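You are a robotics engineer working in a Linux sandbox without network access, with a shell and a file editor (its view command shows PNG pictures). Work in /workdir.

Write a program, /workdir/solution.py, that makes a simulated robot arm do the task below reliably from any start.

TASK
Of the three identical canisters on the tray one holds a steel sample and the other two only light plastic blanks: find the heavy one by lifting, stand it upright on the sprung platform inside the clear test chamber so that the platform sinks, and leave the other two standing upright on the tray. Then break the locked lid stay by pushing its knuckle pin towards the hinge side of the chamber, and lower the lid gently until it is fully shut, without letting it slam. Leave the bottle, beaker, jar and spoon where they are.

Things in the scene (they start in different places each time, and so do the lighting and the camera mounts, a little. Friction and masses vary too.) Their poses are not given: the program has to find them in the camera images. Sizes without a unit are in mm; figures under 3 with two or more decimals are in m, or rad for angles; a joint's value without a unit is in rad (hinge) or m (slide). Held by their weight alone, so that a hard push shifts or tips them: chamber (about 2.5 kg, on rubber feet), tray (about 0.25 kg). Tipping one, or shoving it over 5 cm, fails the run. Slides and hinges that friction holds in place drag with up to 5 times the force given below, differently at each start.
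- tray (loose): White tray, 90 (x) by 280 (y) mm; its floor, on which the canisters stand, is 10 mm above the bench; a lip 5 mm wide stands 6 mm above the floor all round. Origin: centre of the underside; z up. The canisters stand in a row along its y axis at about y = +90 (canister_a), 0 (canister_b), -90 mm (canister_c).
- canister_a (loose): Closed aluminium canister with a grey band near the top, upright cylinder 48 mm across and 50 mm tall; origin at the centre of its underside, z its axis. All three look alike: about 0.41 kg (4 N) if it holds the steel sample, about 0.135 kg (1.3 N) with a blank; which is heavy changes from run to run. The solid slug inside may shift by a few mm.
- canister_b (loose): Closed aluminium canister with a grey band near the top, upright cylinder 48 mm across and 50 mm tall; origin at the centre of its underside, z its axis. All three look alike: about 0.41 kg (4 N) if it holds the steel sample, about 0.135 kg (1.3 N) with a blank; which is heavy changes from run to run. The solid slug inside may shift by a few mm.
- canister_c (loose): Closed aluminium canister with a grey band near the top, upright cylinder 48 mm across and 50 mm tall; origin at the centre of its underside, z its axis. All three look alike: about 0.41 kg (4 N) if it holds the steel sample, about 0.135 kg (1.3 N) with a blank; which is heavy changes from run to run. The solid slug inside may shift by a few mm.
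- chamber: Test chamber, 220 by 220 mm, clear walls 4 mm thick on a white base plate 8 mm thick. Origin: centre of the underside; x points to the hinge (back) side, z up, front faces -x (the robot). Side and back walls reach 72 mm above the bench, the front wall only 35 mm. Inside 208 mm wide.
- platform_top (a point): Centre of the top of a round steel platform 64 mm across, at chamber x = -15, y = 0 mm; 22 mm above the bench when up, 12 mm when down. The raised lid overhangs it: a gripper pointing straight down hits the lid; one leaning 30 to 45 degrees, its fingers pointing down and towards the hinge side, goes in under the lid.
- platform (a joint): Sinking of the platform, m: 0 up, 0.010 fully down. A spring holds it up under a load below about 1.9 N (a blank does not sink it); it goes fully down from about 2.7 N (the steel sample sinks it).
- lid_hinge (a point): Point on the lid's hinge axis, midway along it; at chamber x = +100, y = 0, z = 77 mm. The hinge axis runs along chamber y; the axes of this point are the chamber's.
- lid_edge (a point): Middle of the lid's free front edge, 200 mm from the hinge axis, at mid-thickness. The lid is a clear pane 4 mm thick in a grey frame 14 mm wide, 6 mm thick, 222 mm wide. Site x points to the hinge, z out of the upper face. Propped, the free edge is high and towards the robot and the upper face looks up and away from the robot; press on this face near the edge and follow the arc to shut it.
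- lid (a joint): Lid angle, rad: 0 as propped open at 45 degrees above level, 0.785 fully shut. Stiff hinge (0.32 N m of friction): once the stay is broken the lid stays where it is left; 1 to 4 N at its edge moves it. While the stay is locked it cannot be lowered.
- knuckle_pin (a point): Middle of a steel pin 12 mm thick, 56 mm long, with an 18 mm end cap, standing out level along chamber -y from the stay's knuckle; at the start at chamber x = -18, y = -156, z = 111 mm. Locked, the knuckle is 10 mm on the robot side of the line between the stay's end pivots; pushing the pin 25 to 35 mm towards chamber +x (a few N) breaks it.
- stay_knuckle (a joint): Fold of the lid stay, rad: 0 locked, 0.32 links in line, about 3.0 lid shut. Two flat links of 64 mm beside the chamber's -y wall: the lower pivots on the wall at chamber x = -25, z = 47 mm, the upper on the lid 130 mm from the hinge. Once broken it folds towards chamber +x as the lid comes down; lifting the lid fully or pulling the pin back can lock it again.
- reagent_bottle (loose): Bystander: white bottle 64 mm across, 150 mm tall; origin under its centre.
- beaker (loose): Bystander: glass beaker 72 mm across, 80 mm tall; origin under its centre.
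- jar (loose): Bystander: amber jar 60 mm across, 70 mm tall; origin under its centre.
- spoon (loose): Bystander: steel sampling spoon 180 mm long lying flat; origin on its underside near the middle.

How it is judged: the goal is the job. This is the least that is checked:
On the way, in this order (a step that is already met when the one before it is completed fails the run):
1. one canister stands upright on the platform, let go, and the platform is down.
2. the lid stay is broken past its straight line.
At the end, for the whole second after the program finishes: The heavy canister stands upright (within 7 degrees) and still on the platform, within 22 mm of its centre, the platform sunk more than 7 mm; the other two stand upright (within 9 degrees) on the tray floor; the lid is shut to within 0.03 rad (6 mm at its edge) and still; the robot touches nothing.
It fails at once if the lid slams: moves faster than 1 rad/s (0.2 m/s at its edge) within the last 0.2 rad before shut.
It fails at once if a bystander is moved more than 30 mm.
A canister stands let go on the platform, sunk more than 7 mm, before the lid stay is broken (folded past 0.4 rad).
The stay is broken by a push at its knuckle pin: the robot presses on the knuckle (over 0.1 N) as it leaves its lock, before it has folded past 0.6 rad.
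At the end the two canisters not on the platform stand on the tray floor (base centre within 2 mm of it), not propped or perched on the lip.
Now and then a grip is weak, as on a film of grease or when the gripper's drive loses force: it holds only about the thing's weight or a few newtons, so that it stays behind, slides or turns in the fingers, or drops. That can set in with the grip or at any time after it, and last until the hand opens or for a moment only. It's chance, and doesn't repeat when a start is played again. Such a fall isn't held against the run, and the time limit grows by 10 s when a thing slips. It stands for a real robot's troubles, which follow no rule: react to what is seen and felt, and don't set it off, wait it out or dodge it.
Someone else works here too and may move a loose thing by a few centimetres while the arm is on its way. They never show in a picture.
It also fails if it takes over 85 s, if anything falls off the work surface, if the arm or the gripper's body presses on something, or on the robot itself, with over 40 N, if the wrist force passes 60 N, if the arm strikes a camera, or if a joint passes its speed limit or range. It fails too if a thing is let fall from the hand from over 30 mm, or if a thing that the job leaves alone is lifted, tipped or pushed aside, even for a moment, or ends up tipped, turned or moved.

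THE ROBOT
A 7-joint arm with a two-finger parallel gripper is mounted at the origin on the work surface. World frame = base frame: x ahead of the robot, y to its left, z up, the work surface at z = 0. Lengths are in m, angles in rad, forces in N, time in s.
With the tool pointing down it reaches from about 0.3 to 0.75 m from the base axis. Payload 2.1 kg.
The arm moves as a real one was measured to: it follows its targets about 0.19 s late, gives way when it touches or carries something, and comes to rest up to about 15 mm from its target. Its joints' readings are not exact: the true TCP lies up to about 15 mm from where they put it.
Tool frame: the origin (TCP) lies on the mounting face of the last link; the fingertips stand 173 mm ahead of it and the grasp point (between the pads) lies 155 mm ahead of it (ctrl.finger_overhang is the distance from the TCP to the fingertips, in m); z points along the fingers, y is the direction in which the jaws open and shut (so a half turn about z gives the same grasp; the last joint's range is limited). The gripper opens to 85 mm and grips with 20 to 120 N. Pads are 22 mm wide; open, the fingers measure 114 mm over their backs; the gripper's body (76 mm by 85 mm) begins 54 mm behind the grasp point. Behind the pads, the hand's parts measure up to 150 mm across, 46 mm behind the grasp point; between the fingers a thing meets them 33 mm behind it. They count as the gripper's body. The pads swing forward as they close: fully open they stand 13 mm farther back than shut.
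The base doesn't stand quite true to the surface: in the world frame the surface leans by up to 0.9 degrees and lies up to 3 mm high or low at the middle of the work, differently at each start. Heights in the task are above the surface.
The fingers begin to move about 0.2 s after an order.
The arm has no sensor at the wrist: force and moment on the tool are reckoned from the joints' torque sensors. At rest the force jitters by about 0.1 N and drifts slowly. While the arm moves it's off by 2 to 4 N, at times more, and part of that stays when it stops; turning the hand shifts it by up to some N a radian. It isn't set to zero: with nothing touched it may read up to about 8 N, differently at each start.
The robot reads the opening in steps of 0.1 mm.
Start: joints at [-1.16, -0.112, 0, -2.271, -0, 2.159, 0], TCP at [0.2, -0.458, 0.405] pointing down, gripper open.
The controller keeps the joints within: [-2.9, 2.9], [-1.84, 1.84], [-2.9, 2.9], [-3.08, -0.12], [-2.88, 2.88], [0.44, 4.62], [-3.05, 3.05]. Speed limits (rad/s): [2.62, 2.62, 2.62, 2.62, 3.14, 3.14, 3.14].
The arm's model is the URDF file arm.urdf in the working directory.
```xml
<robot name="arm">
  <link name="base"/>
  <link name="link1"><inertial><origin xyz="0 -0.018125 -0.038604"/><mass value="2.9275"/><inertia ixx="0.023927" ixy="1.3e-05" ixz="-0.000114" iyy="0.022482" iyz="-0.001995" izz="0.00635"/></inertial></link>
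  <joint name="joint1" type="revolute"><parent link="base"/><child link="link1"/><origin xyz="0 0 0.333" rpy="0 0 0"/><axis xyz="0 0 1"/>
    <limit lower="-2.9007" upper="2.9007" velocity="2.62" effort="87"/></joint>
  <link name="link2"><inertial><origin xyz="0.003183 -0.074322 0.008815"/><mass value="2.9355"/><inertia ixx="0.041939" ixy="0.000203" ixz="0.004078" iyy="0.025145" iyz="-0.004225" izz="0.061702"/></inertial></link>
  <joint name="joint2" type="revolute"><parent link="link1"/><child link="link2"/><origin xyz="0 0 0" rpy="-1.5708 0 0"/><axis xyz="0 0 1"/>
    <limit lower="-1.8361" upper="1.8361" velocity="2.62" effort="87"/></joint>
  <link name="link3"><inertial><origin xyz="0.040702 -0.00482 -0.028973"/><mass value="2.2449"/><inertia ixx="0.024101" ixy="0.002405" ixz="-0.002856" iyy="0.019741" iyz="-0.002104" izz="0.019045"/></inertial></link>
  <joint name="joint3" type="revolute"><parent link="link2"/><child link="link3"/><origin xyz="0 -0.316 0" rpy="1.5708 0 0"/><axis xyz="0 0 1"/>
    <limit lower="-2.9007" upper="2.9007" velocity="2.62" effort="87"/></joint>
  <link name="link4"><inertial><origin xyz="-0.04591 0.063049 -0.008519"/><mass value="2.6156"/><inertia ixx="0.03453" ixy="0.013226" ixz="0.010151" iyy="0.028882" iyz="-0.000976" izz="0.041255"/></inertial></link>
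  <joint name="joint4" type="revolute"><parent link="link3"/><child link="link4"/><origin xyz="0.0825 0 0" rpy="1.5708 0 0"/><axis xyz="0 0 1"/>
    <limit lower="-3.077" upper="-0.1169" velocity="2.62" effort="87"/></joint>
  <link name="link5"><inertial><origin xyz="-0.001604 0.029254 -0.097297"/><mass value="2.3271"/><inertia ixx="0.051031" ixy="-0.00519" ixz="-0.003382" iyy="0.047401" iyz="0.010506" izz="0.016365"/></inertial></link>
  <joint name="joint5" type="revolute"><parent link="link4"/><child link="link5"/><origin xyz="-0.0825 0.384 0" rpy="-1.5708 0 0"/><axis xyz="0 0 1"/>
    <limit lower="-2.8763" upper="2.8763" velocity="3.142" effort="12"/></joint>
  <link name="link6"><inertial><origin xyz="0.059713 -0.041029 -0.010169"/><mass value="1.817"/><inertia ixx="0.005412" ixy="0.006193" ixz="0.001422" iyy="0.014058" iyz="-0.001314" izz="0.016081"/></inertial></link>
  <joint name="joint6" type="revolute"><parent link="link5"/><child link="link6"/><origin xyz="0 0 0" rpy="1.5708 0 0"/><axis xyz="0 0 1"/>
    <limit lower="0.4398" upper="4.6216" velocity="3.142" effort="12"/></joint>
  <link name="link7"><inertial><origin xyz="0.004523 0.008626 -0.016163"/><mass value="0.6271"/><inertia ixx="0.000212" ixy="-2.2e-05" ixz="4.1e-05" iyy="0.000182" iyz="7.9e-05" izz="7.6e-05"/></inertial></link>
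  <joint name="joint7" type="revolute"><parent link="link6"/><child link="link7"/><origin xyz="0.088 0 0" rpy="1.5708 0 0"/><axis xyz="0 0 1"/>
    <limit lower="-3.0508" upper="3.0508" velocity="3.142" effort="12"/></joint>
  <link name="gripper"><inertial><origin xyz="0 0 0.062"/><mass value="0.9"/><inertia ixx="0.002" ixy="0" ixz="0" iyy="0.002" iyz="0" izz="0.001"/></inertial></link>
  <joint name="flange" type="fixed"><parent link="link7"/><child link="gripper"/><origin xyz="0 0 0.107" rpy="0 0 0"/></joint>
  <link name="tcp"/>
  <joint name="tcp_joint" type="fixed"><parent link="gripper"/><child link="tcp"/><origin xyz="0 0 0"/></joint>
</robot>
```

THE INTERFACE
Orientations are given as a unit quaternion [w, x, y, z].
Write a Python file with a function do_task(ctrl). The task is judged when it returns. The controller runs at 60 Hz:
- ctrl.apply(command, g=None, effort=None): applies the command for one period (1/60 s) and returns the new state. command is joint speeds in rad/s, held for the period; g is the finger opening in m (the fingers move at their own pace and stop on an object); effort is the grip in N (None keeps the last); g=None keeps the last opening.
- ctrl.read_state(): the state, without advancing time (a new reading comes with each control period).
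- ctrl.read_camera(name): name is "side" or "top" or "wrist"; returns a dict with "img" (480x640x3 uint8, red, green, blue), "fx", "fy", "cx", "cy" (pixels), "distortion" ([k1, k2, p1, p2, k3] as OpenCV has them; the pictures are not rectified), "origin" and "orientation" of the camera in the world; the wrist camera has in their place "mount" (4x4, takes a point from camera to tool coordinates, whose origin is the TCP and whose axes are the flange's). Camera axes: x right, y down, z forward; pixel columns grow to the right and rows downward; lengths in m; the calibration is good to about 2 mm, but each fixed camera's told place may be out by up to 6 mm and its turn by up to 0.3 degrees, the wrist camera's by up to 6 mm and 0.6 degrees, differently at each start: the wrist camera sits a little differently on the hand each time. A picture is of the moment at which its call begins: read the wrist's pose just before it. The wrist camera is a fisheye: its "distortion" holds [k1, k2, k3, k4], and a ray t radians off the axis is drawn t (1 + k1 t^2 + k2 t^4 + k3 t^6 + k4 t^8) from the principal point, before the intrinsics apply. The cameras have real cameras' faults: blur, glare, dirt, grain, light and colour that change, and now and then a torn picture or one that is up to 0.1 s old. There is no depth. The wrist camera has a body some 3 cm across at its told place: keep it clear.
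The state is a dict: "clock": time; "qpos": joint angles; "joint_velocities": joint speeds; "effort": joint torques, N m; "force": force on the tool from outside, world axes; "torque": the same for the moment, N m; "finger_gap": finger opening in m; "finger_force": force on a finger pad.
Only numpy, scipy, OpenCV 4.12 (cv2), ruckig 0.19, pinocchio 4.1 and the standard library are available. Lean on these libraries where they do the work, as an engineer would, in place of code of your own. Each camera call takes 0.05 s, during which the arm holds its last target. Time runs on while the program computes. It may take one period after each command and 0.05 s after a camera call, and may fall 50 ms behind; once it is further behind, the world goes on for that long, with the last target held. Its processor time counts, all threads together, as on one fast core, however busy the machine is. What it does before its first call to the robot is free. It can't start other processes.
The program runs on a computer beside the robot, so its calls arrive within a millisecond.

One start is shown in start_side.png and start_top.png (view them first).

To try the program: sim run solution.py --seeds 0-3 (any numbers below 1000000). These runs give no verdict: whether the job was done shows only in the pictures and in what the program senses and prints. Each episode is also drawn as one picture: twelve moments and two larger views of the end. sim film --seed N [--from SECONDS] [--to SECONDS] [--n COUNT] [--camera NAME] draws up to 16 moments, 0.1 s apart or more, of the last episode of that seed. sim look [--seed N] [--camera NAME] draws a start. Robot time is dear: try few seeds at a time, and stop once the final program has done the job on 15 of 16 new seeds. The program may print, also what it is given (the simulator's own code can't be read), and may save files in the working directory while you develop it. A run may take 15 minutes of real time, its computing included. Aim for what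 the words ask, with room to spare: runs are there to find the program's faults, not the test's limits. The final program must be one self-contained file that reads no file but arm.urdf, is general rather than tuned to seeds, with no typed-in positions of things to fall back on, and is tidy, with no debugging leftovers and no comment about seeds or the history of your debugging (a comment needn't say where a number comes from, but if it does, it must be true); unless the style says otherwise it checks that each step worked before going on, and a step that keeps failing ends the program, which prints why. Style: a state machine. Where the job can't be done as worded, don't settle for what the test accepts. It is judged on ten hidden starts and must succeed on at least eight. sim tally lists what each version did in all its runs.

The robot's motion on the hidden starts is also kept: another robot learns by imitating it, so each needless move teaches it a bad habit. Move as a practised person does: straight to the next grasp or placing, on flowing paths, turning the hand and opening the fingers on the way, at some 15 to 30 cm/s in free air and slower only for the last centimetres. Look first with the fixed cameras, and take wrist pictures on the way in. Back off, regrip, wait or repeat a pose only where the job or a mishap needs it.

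View /workdir/start_side.png

View /workdir/start_top.png

```bash
cd /workdir; ls -la; sim --help; sim run --help; sim look --help; sim film --help; nproc; python3 -c "import cv2,scipy,pinocchio,ruckig;print('ok')"; python3 -c "import matplotlib"
```

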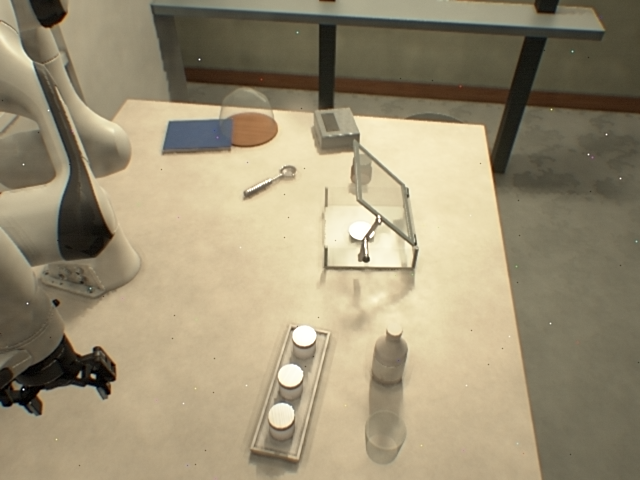

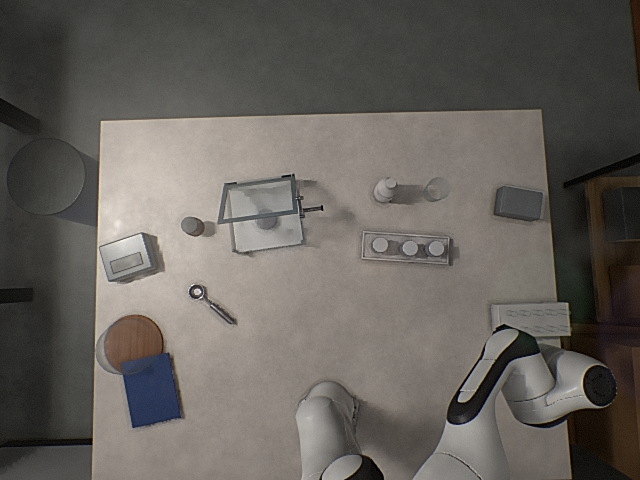

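```text
total 784
drwxr-xr-x  3 agent agent   4096 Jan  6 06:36 .
drwxr-xr-x 23 root  root    4096 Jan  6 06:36 ..
-rw-r--r--  1 agent agent   3543 Jan  1  1970 arm.urdf
drwxr-xr-x  2 agent agent   4096 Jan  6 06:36 pics
-rw-r--r--  1 agent agent 341655 Jan  1  1970 start_side.png
-rw-r--r--  1 agent agent 440097 Jan  1  1970 start_top.png
usage: sim [-h] {run,look,film,tally} ...

positional arguments:
  {run,look,film,tally}

options:
  -h, --help            show this help message and exit
usage: sim run [-h] [--seeds SEEDS] [--film] program

positional arguments:
  program

options:
  -h, --help     show this help message and exit
  --seeds SEEDS
  --film
usage: sim look [-h] [--seed SEED] [--camera CAMERA]

options:
  -h, --help       show this help message and exit
  --seed SEED
  --camera CAMERA
usage: sim film [-h] [--seed SEED] [--from START] [--to STOP] [--n N]
                [--camera CAMERA]

options:
  -h, --help       show this help message and exit
  --seed SEED
  --from START
  --to STOP
  --n N
  --camera CAMERA
4
ok
Traceback (most recent call last):
  File "<string>", line 1, in <module>
    import matplotlib
ModuleNotFoundError: No module named 'matplotlib'
```

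```bash
cd /workdir; mkdir -p data; cat > grab.py <<'E'
import pickle, numpy as np, os
def do_task(ctrl):
    n=len([f for f in os.listdir('data') if f.startswith('s')])
    d={'state':ctrl.read_state()}
    for c in ('top','side','wrist'):
        d[c]=[ctrl.read_camera(c) for _ in range(3)]
    pickle.dump(d,open(f'data/s{n}.pkl','wb'))
    print(n,d['state'], ctrl.finger_overhang, [a for a in dir(ctrl) if a[0]!='_'])
    for c in ('top','side','wrist'):
        print(c,{k:v for k,v in d[c][0].items() if k!='img'})
E
time sim run grab.py --seeds 0; ls pics data; sim look --seed 1; sim tally
```

```text
seed 0: ran (1.75 s)
  peaks (forces smoothed over 0.04 s; joint_speed as a share of its limit): {'wrist_N': 0.06, 'joint_speed': 0.0}
  printed:
    0 {'clock': 0.0, 'qpos': array([-1.16000346e+00, -1.11268420e-01,  6.80522512e-06, -2.27091297e+00,
            8.19708244e-09,  2.15918575e+00,  6.69562193e-06]), 'joint_velocities': array([-0.00251529, -0.00062103, -0.00183525, -0.00015638,  0.00126565,
            0.00369723,  0.0009198 ]), 'effort': array([ -1.33095458, -28.17707325,  -1.37353635,  24.5434831 ,
             0.38537935,   2.89471367,   0.11636613]), 'force': array([ 1.75859271,  1.70323945, -2.74596317]), 'torque': array([ 0.26148812, -0.17083315,  0.06060382]), 'finger_force': 0.0, 'finger_gap': 0.08536200000000001} 0.1734 ['Unreachable', 'apply', 'finger_overhang', 'read_camera', 'read_state']
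    top {'fx': 393.61, 'fy': 393.09, 'cx': 317.26, 'cy': 241.02, 'distortion': array([-0.04968,  0.05976, -0.0006 ,  0.00123, -0.02101]), 'origin': array([0.3994005 , 0.01412145, 1.28146056]), 'orientation': array([ 0.04223428, -0.70324025,  0.70867561, -0.03805637])}
    side {'fx': 534.63, 'fy': 534.63, 'cx': 319.5, 'cy': 239.5, 'distortion': array([0., 0., 0., 0., 0.]), 'origin': array([ 0.60721797, -0.78379552,  0.94423462]), 'orientation': array([-0.38608166,  0.92103086,  0.04857938, -0.01682726])}
    wrist {'fx': 152.5, 'fy': 152.2, 'cx': 320.5, 'cy': 237.15, 'distortion': array([ 0.1013, -0.0175,  0.    ,  0.    ]), 'mount': array([[-6.99937701e-04,  9.46776913e-01,  3.21889712e-01,
            -8.20725615e-02],
           [-9.99999037e-01, -2.77044380e-04, -1.35958929e-03,
             1.57113593e-02],
           [-1.19805001e-03, -3.21890354e-01,  9.46776196e-01,
             3.02599661e-02],
           [ 0.00000000e+00,  0.00000000e+00,  0.00000000e+00,
             1.00000000e+00]])}
1 run
data:
s0.pkl

pics:
picture: /workdir/pics/look_1.png
version 1, grab.py: 1 runs, on seeds 0; peak wrist force 0 N, highest fall 0 mm, largest shift of a thing to be left alone 0 mm
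The program as it stands hasn't run.

real	0m6.367s
user	0m0.021s
sys	0m0.007s
```

```bash
cd /workdir; for s in 2 3 4 5 6; do sim look --seed $s; done; sim look --seed 1 --camera wrist; ls pics; python3 -c "
import cv2,pickle
print(cv2.imread('pics/look_1.png').shape)
d=pickle.load(open('data/s0.pkl','rb'))
import numpy as np
cv2.imwrite('/tmp/a.png',np.hstack([d[c][0]['img'][...,::-1] for c in ('top','side','wrist')]))"
```

View /tmp/a.png

View /workdir/pics/look_2.png

```text
picture: /workdir/pics/look_2.png
picture: /workdir/pics/look_3.png
picture: /workdir/pics/look_4.png
picture: /workdir/pics/look_5.png
picture: /workdir/pics/look_6.png
picture: /workdir/pics/look_7.png
look_1.png
look_2.png
look_3.png
look_4.png
look_5.png
look_6.png
look_7.png
(480, 640, 3)
```

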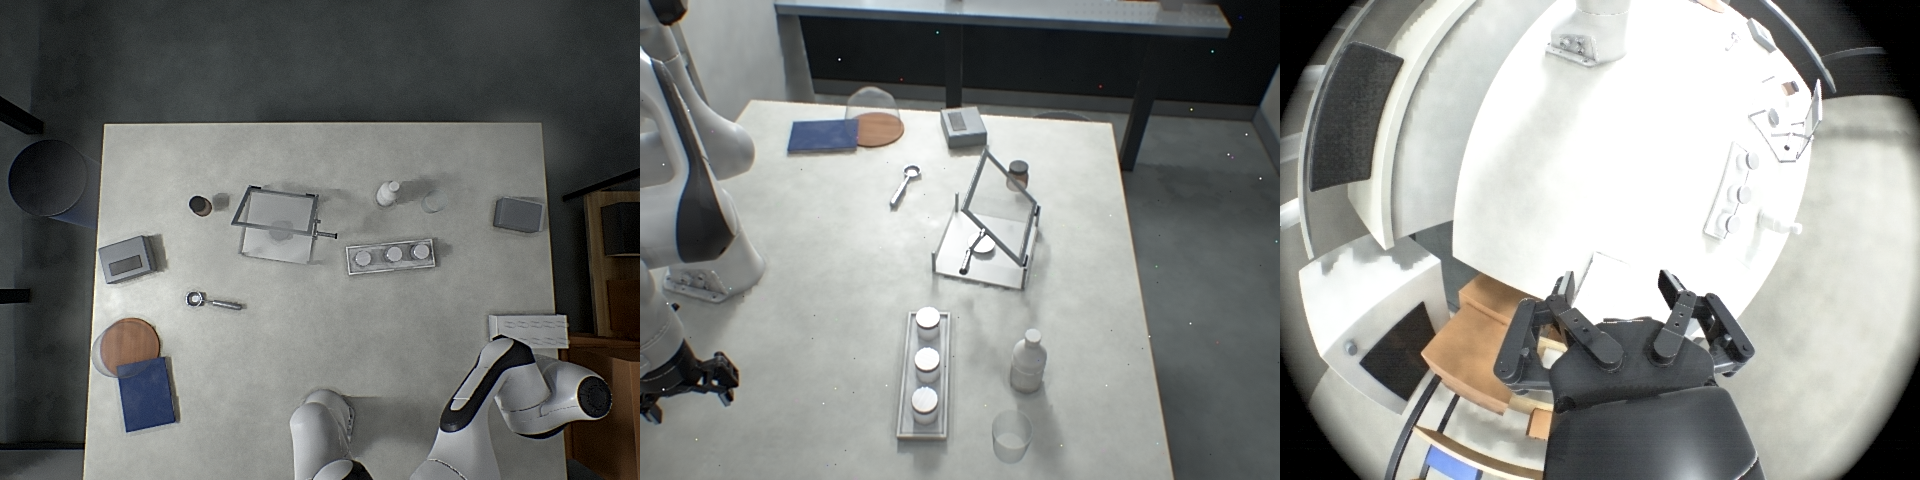

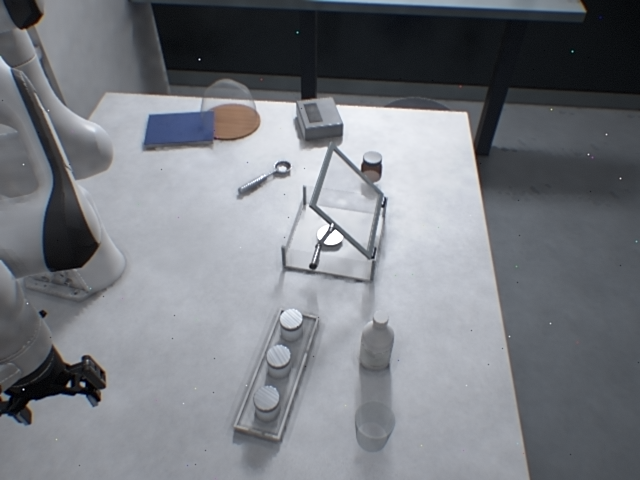

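```bash
cd /workdir; sed -i '/print/d;$d' grab.py; sed -i '$d' grab.py; cat grab.py; sim run grab.py --seeds 1-7 | grep seed; ls data; python3 -c "
import cv2,pickle,numpy as np,glob
rows=[]
for f in sorted(glob.glob('data/s*.pkl')):
    d=pickle.load(open(f,'rb'))
    print(f,d['top'][0]['origin'],d['side'][0]['origin'],d['wrist'][0]['mount'][:3,3],d['state']['force'])
    rows.append(np.hstack([cv2.resize(d['top'][0]['img'][140:340,170:500,::-1],None,fx=2,fy=2,interpolation=cv2.INTER_CUBIC),d['side'][0]['img'][80:480,180:480,::-1]]))
cv2.imwrite('/tmp/a.png',np.vstack([np.hstack(rows[i:i+2]) for i in range(0,len(rows)-1,2)]))"
```

View /tmp/a.png

```text
import pickle, numpy as np, os
def do_task(ctrl):
    n=len([f for f in os.listdir('data') if f.startswith('s')])
    d={'state':ctrl.read_state()}
    for c in ('top','side','wrist'):
        d[c]=[ctrl.read_camera(c) for _ in range(3)]
    pickle.dump(d,open(f'data/s{n}.pkl','wb'))
seed 1: ran (1.75 s)
seed 2: ran (1.75 s)
seed 3: ran (1.75 s)
seed 4: ran (1.75 s)
seed 5: ran (1.75 s)
seed 6: ran (1.75 s)
seed 7: ran (1.75 s)
s0.pkl
s1.pkl
s2.pkl
data/s0.pkl [0.3994005  0.01412145 1.28146056] [ 0.60721797 -0.78379552  0.94423462] [-0.08207256  0.01571136  0.03025997] [ 1.75859271  1.70323945 -2.74596317]
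data/s1.pkl [0.39471562 0.02619812 1.30582381] [ 0.63012675 -0.78688828  0.98241812] [-0.08207682  0.01571051  0.03025135] [-3.80421034 -1.03912652 -0.73630926]
data/s2.pkl [0.37074953 0.01058553 1.2835455 ] [ 0.58248744 -0.79127229  0.95999418] [-0.08207629  0.01570892  0.03024767] [ 0.69313804 -1.86584166  0.00716011]
```

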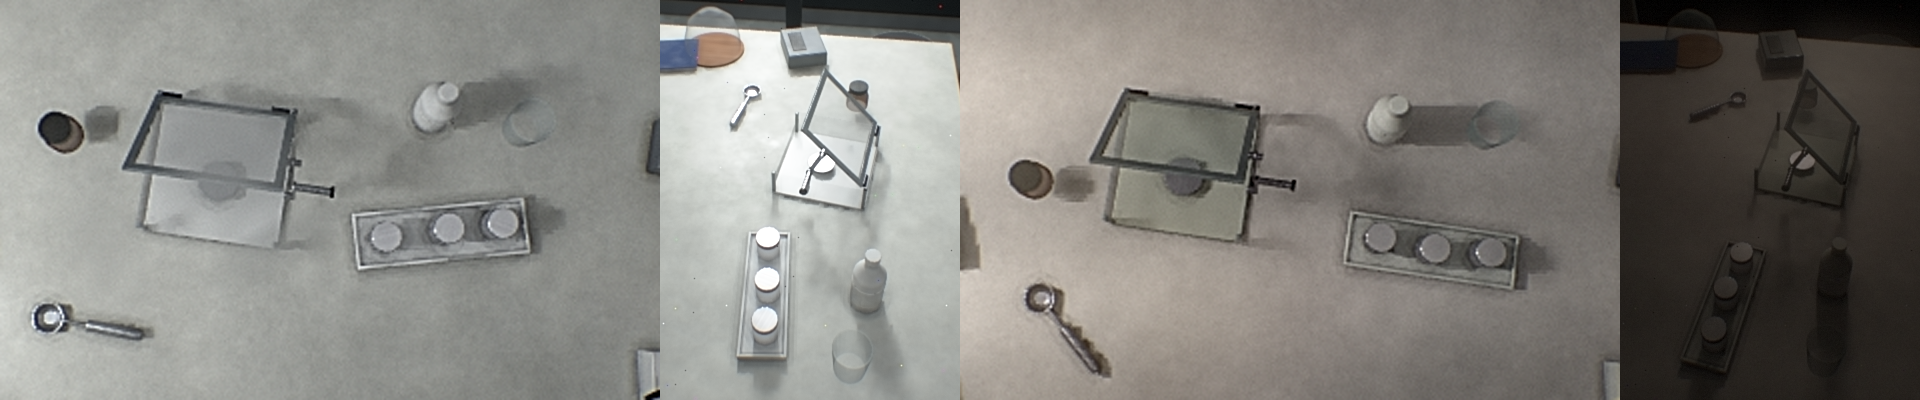

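```bash
cd /workdir; cat > grab.py <<'E'
import pickle, numpy as np, os
def do_task(ctrl):
    d={'state':ctrl.read_state()}
    for c in ('top','side','wrist'):
        d[c]=[ctrl.read_camera(c) for _ in range(3)]
    n=int(abs(d['top'][0]['origin'][0])*1e7)%100000
    pickle.dump(d,open(f'data/s{n}.pkl','wb')); print(n)
E
rm data/s1.pkl data/s2.pkl; sim run grab.py --seeds 1-11 | grep -v -e peaks -e printed | paste - -; python3 -c "
import cv2,pickle,numpy as np,glob
rows=[]
for f in sorted(glob.glob('data/s*.pkl')):
    d=pickle.load(open(f,'rb'))
    print(f,d['top'][0]['origin'],d['side'][0]['origin'],d['state']['force'],[[int(k['img'].mean()) for k in d[c]] for c in ('top','side','wrist')])
    rows.append(np.hstack([cv2.resize(d['top'][0]['img'][140:340,170:500,::-1],None,fx=2,fy=2,interpolation=cv2.INTER_CUBIC),d['side'][0]['img'][80:480,180:480,::-1]]))
for k in (0,1):cv2.imwrite(f'/tmp/a{k}.png',np.vstack([np.hstack(rows[i:i+2]) for i in range(6*k,6*k+6,2)]))"
```

View /tmp/a0.png

View /tmp/a1.png

```text
seed 1: ran (1.75 s)	    68436
seed 2: ran (1.75 s)	    84917
seed 3: ran (1.75 s)	    66065
seed 4: ran (1.75 s)	    47156
seed 5: ran (1.75 s)	    28006
seed 6: ran (1.75 s)	    31558
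seed 7: ran (1.75 s)	    7495
seed 8: ran (1.75 s)	    87616
seed 9: ran (1.75 s)	    50886
seed 10: ran (1.75 s)	    18052
seed 11: ran (1.75 s)	    8972
11 run	
data/s0.pkl [0.3994005  0.01412145 1.28146056] [ 0.60721797 -0.78379552  0.94423462] [ 1.75859271  1.70323945 -2.74596317] [[96, 96, 96], [131, 131, 127], [172, 172, 172]]
data/s18052.pkl [0.43180527 0.02008764 1.3115179 ] [ 0.63187807 -0.76116427  0.98190665] [1.38946447 3.66641198 2.13324544] [[100, 100, 100], [33, 27, 31], [79, 76, 79]]
data/s28006.pkl [0.39280069 0.02969243 1.28956544] [ 0.58877711 -0.77616949  0.9566094 ] [-0.30776551 -1.74955682 -0.59430266] [[116, 116, 116], [186, 181, 181], [98, 94, 99]]
data/s31558.pkl [0.43315587 0.01698996 1.2960507 ] [ 0.61744538 -0.77634541  0.96121029] [-0.19674164  2.79875815  0.17292513] [[88, 87, 87], [140, 134, 139], [109, 107, 108]]
data/s47156.pkl [0.39471562 0.02619812 1.30582381] [ 0.63012675 -0.78688828  0.98241812] [-3.80421034 -1.03912652 -0.73630926] [[78, 79, 78], [24, 26, 27], [107, 108, 107]]
data/s50886.pkl [0.40508865 0.04168804 1.30507427] [ 0.62989299 -0.75414423  0.97346341] [-0.77473354 -0.43612092 -0.26765171] [[152, 152, 152], [123, 117, 120], [103, 103, 105]]
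data/s66065.pkl [0.38660651 0.02991944 1.30192588] [ 0.57242435 -0.75611627  0.9441808 ] [1.16741094 0.78783429 1.65700492] [[96, 96, 96], [41, 40, 40], [108, 108, 108]]
data/s68436.pkl [0.39684362 0.03614476 1.30209233] [ 0.61815393 -0.76042337  0.96324952] [-0.20961062 -2.81926604 -0.74034001] [[98, 98, 98], [61, 61, 61], [83, 83, 83]]
data/s7495.pkl [0.37074953 0.01058553 1.2835455 ] [ 0.58248744 -0.79127229  0.95999418] [ 0.69313804 -1.86584166  0.00716011] [[91, 90, 91], [153, 153, 153], [110, 111, 110]]
data/s84917.pkl [0.38849174 0.03794661 1.30663719] [ 0.6006493  -0.76835658  0.97739036] [-0.14647641 -0.09138737 -2.67467083] [[75, 75, 75], [118, 133, 126], [109, 111, 111]]
data/s87616.pkl [0.41876162 0.04514756 1.29723723] [ 0.62563522 -0.77229713  0.98805226] [-0.43605265 -0.9531439   2.11609314] [[56, 56, 57], [132, 123, 123], [108, 107, 104]]
data/s8972.pkl [0.38089723 0.03368933 1.3070034 ] [ 0.60794708 -0.77308739  0.99272789] [-1.69839633  1.517338   -1.87861016] [[162, 161, 160], [90, 88, 89], [101, 102, 102]]
```

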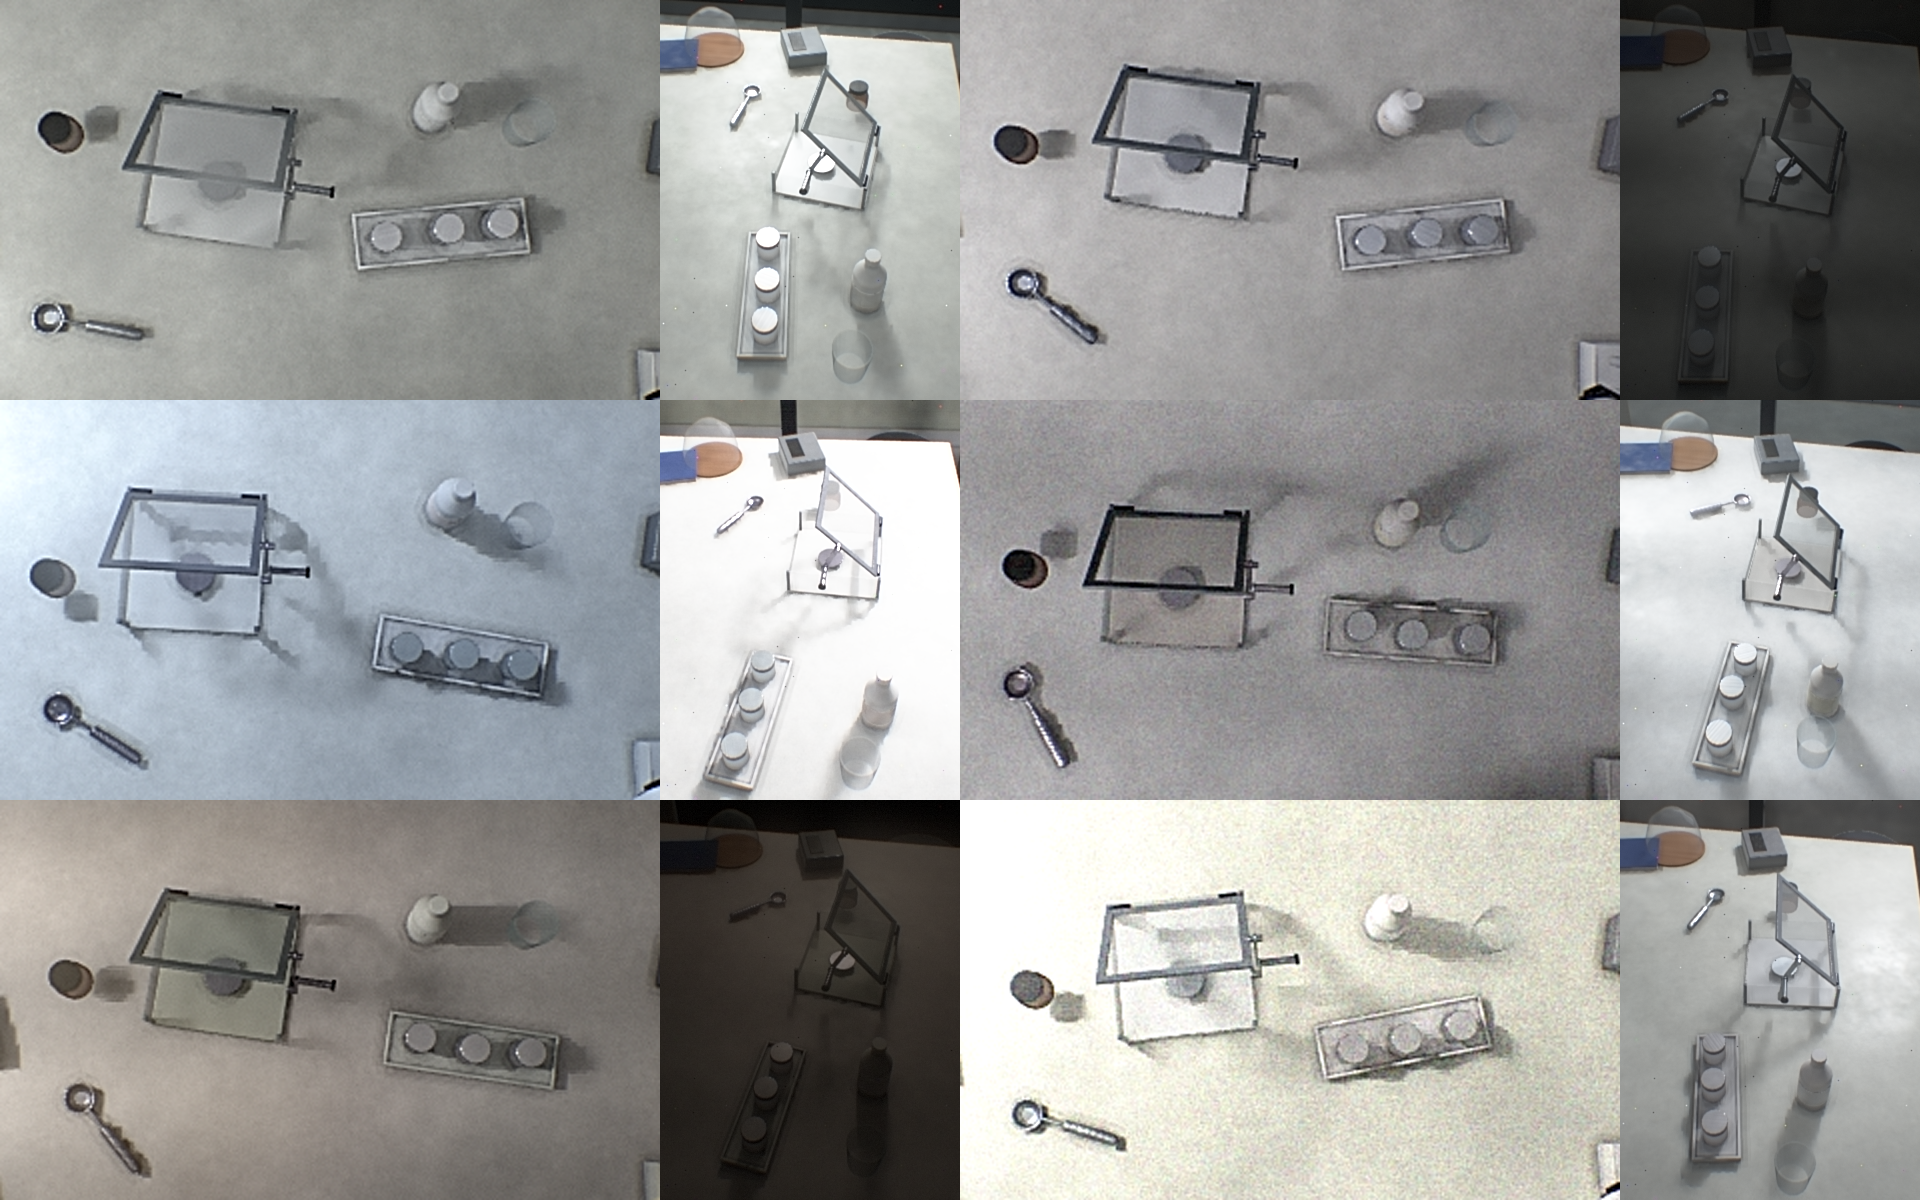

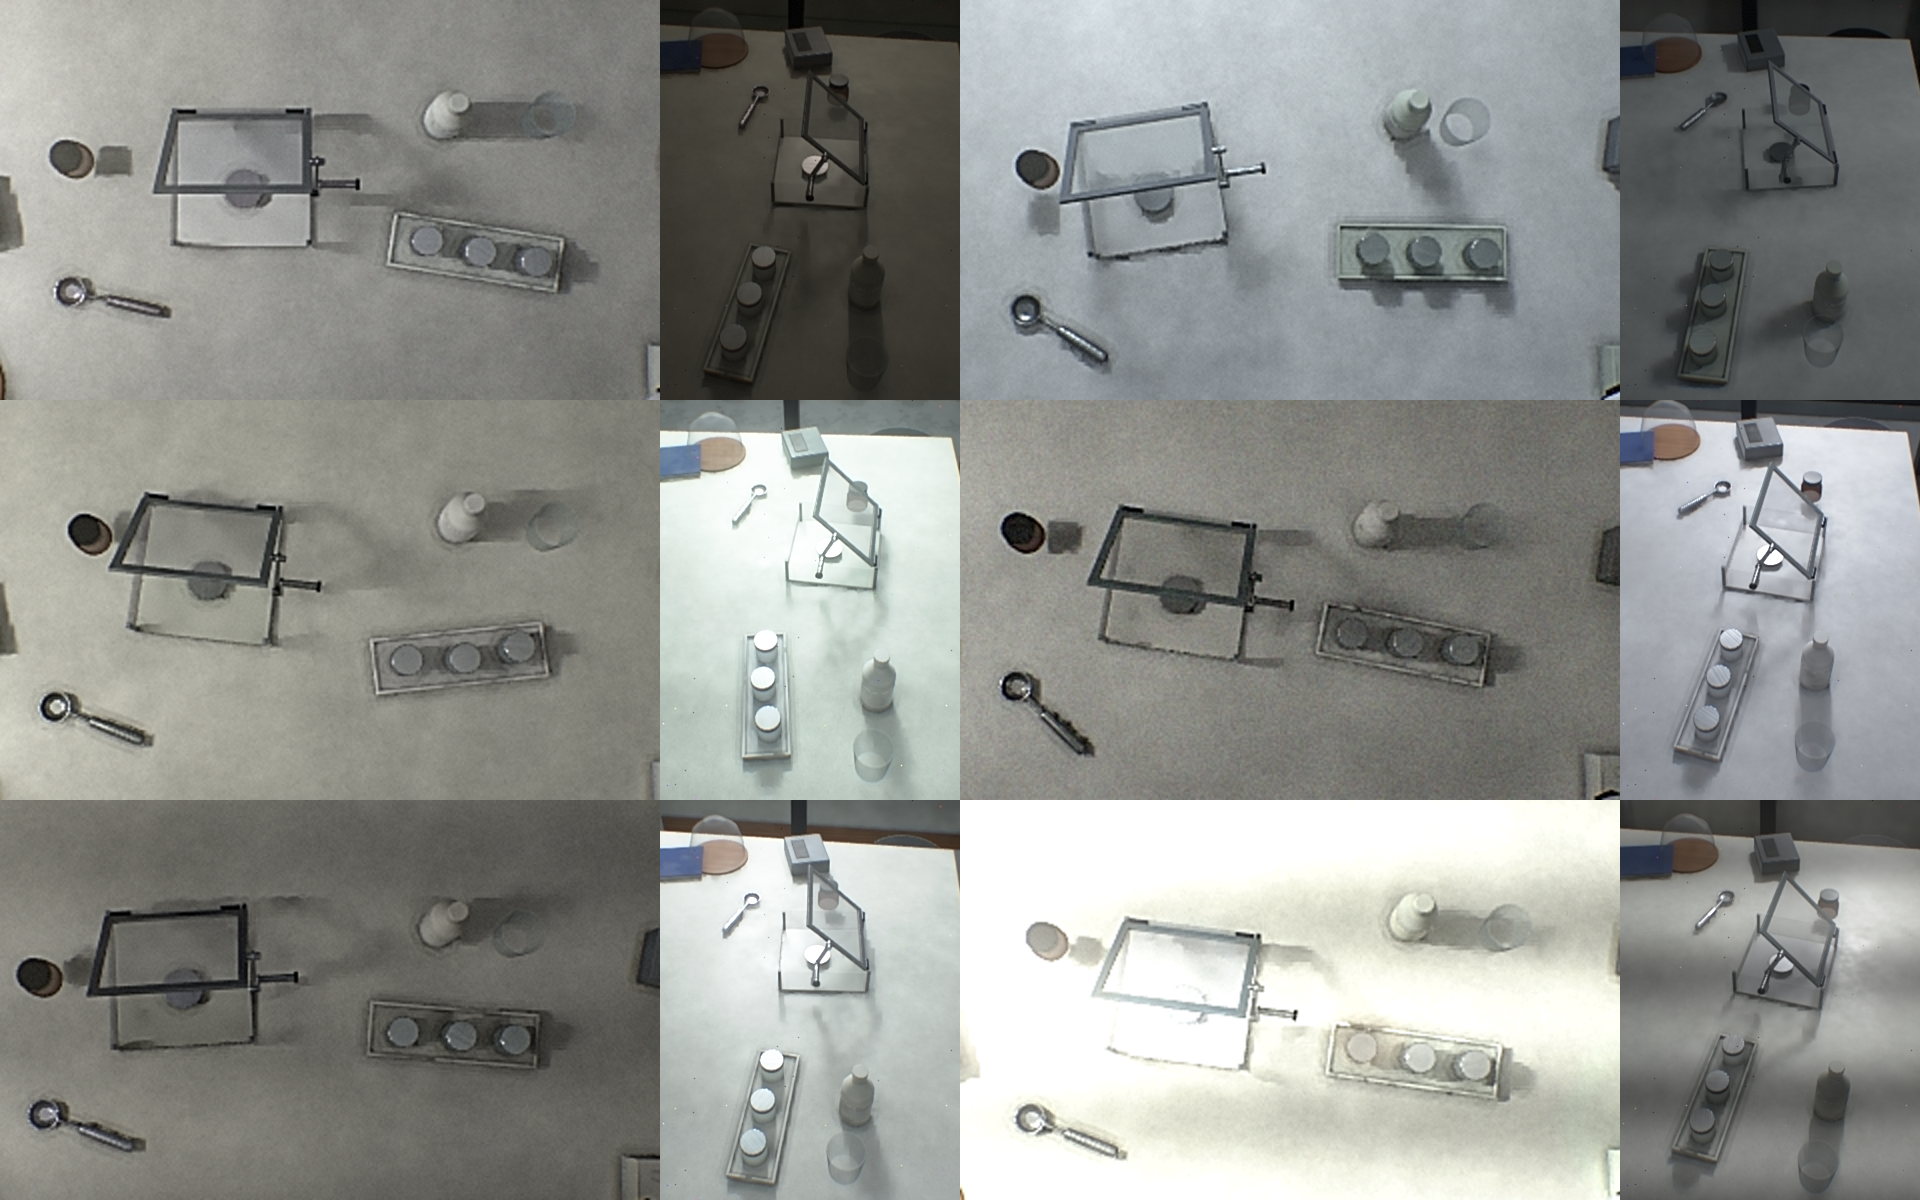

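```bash
cd /workdir; python3 -c "
import cv2,pickle,numpy as np,glob
rows=[]
for f in sorted(glob.glob('data/s*.pkl')):
    d=pickle.load(open(f,'rb'))
    rows.append(cv2.resize(d['wrist'][0]['img'][240:420,190:510,::-1],None,fx=2,fy=2,interpolation=cv2.INTER_CUBIC))
cv2.imwrite(f'/tmp/a0.png',np.vstack([np.hstack(rows[i:i+3]) for i in range(0,12,3)]))
d=pickle.load(open('data/s84917.pkl','rb'))
m=lambda c:np.median([k['img'] for k in d[c]],0).astype('u1')[...,::-1]
cv2.imwrite('/tmp/a1.png',np.hstack([cv2.resize(m('side')[130:310,270:420],None,fx=6,fy=6,interpolation=cv2.INTER_CUBIC),cv2.resize(m('side')[300:480,230:380],None,fx=6,fy=6,interpolation=cv2.INTER_CUBIC)]))
"
```

View /tmp/a0.png

View /tmp/a1.png

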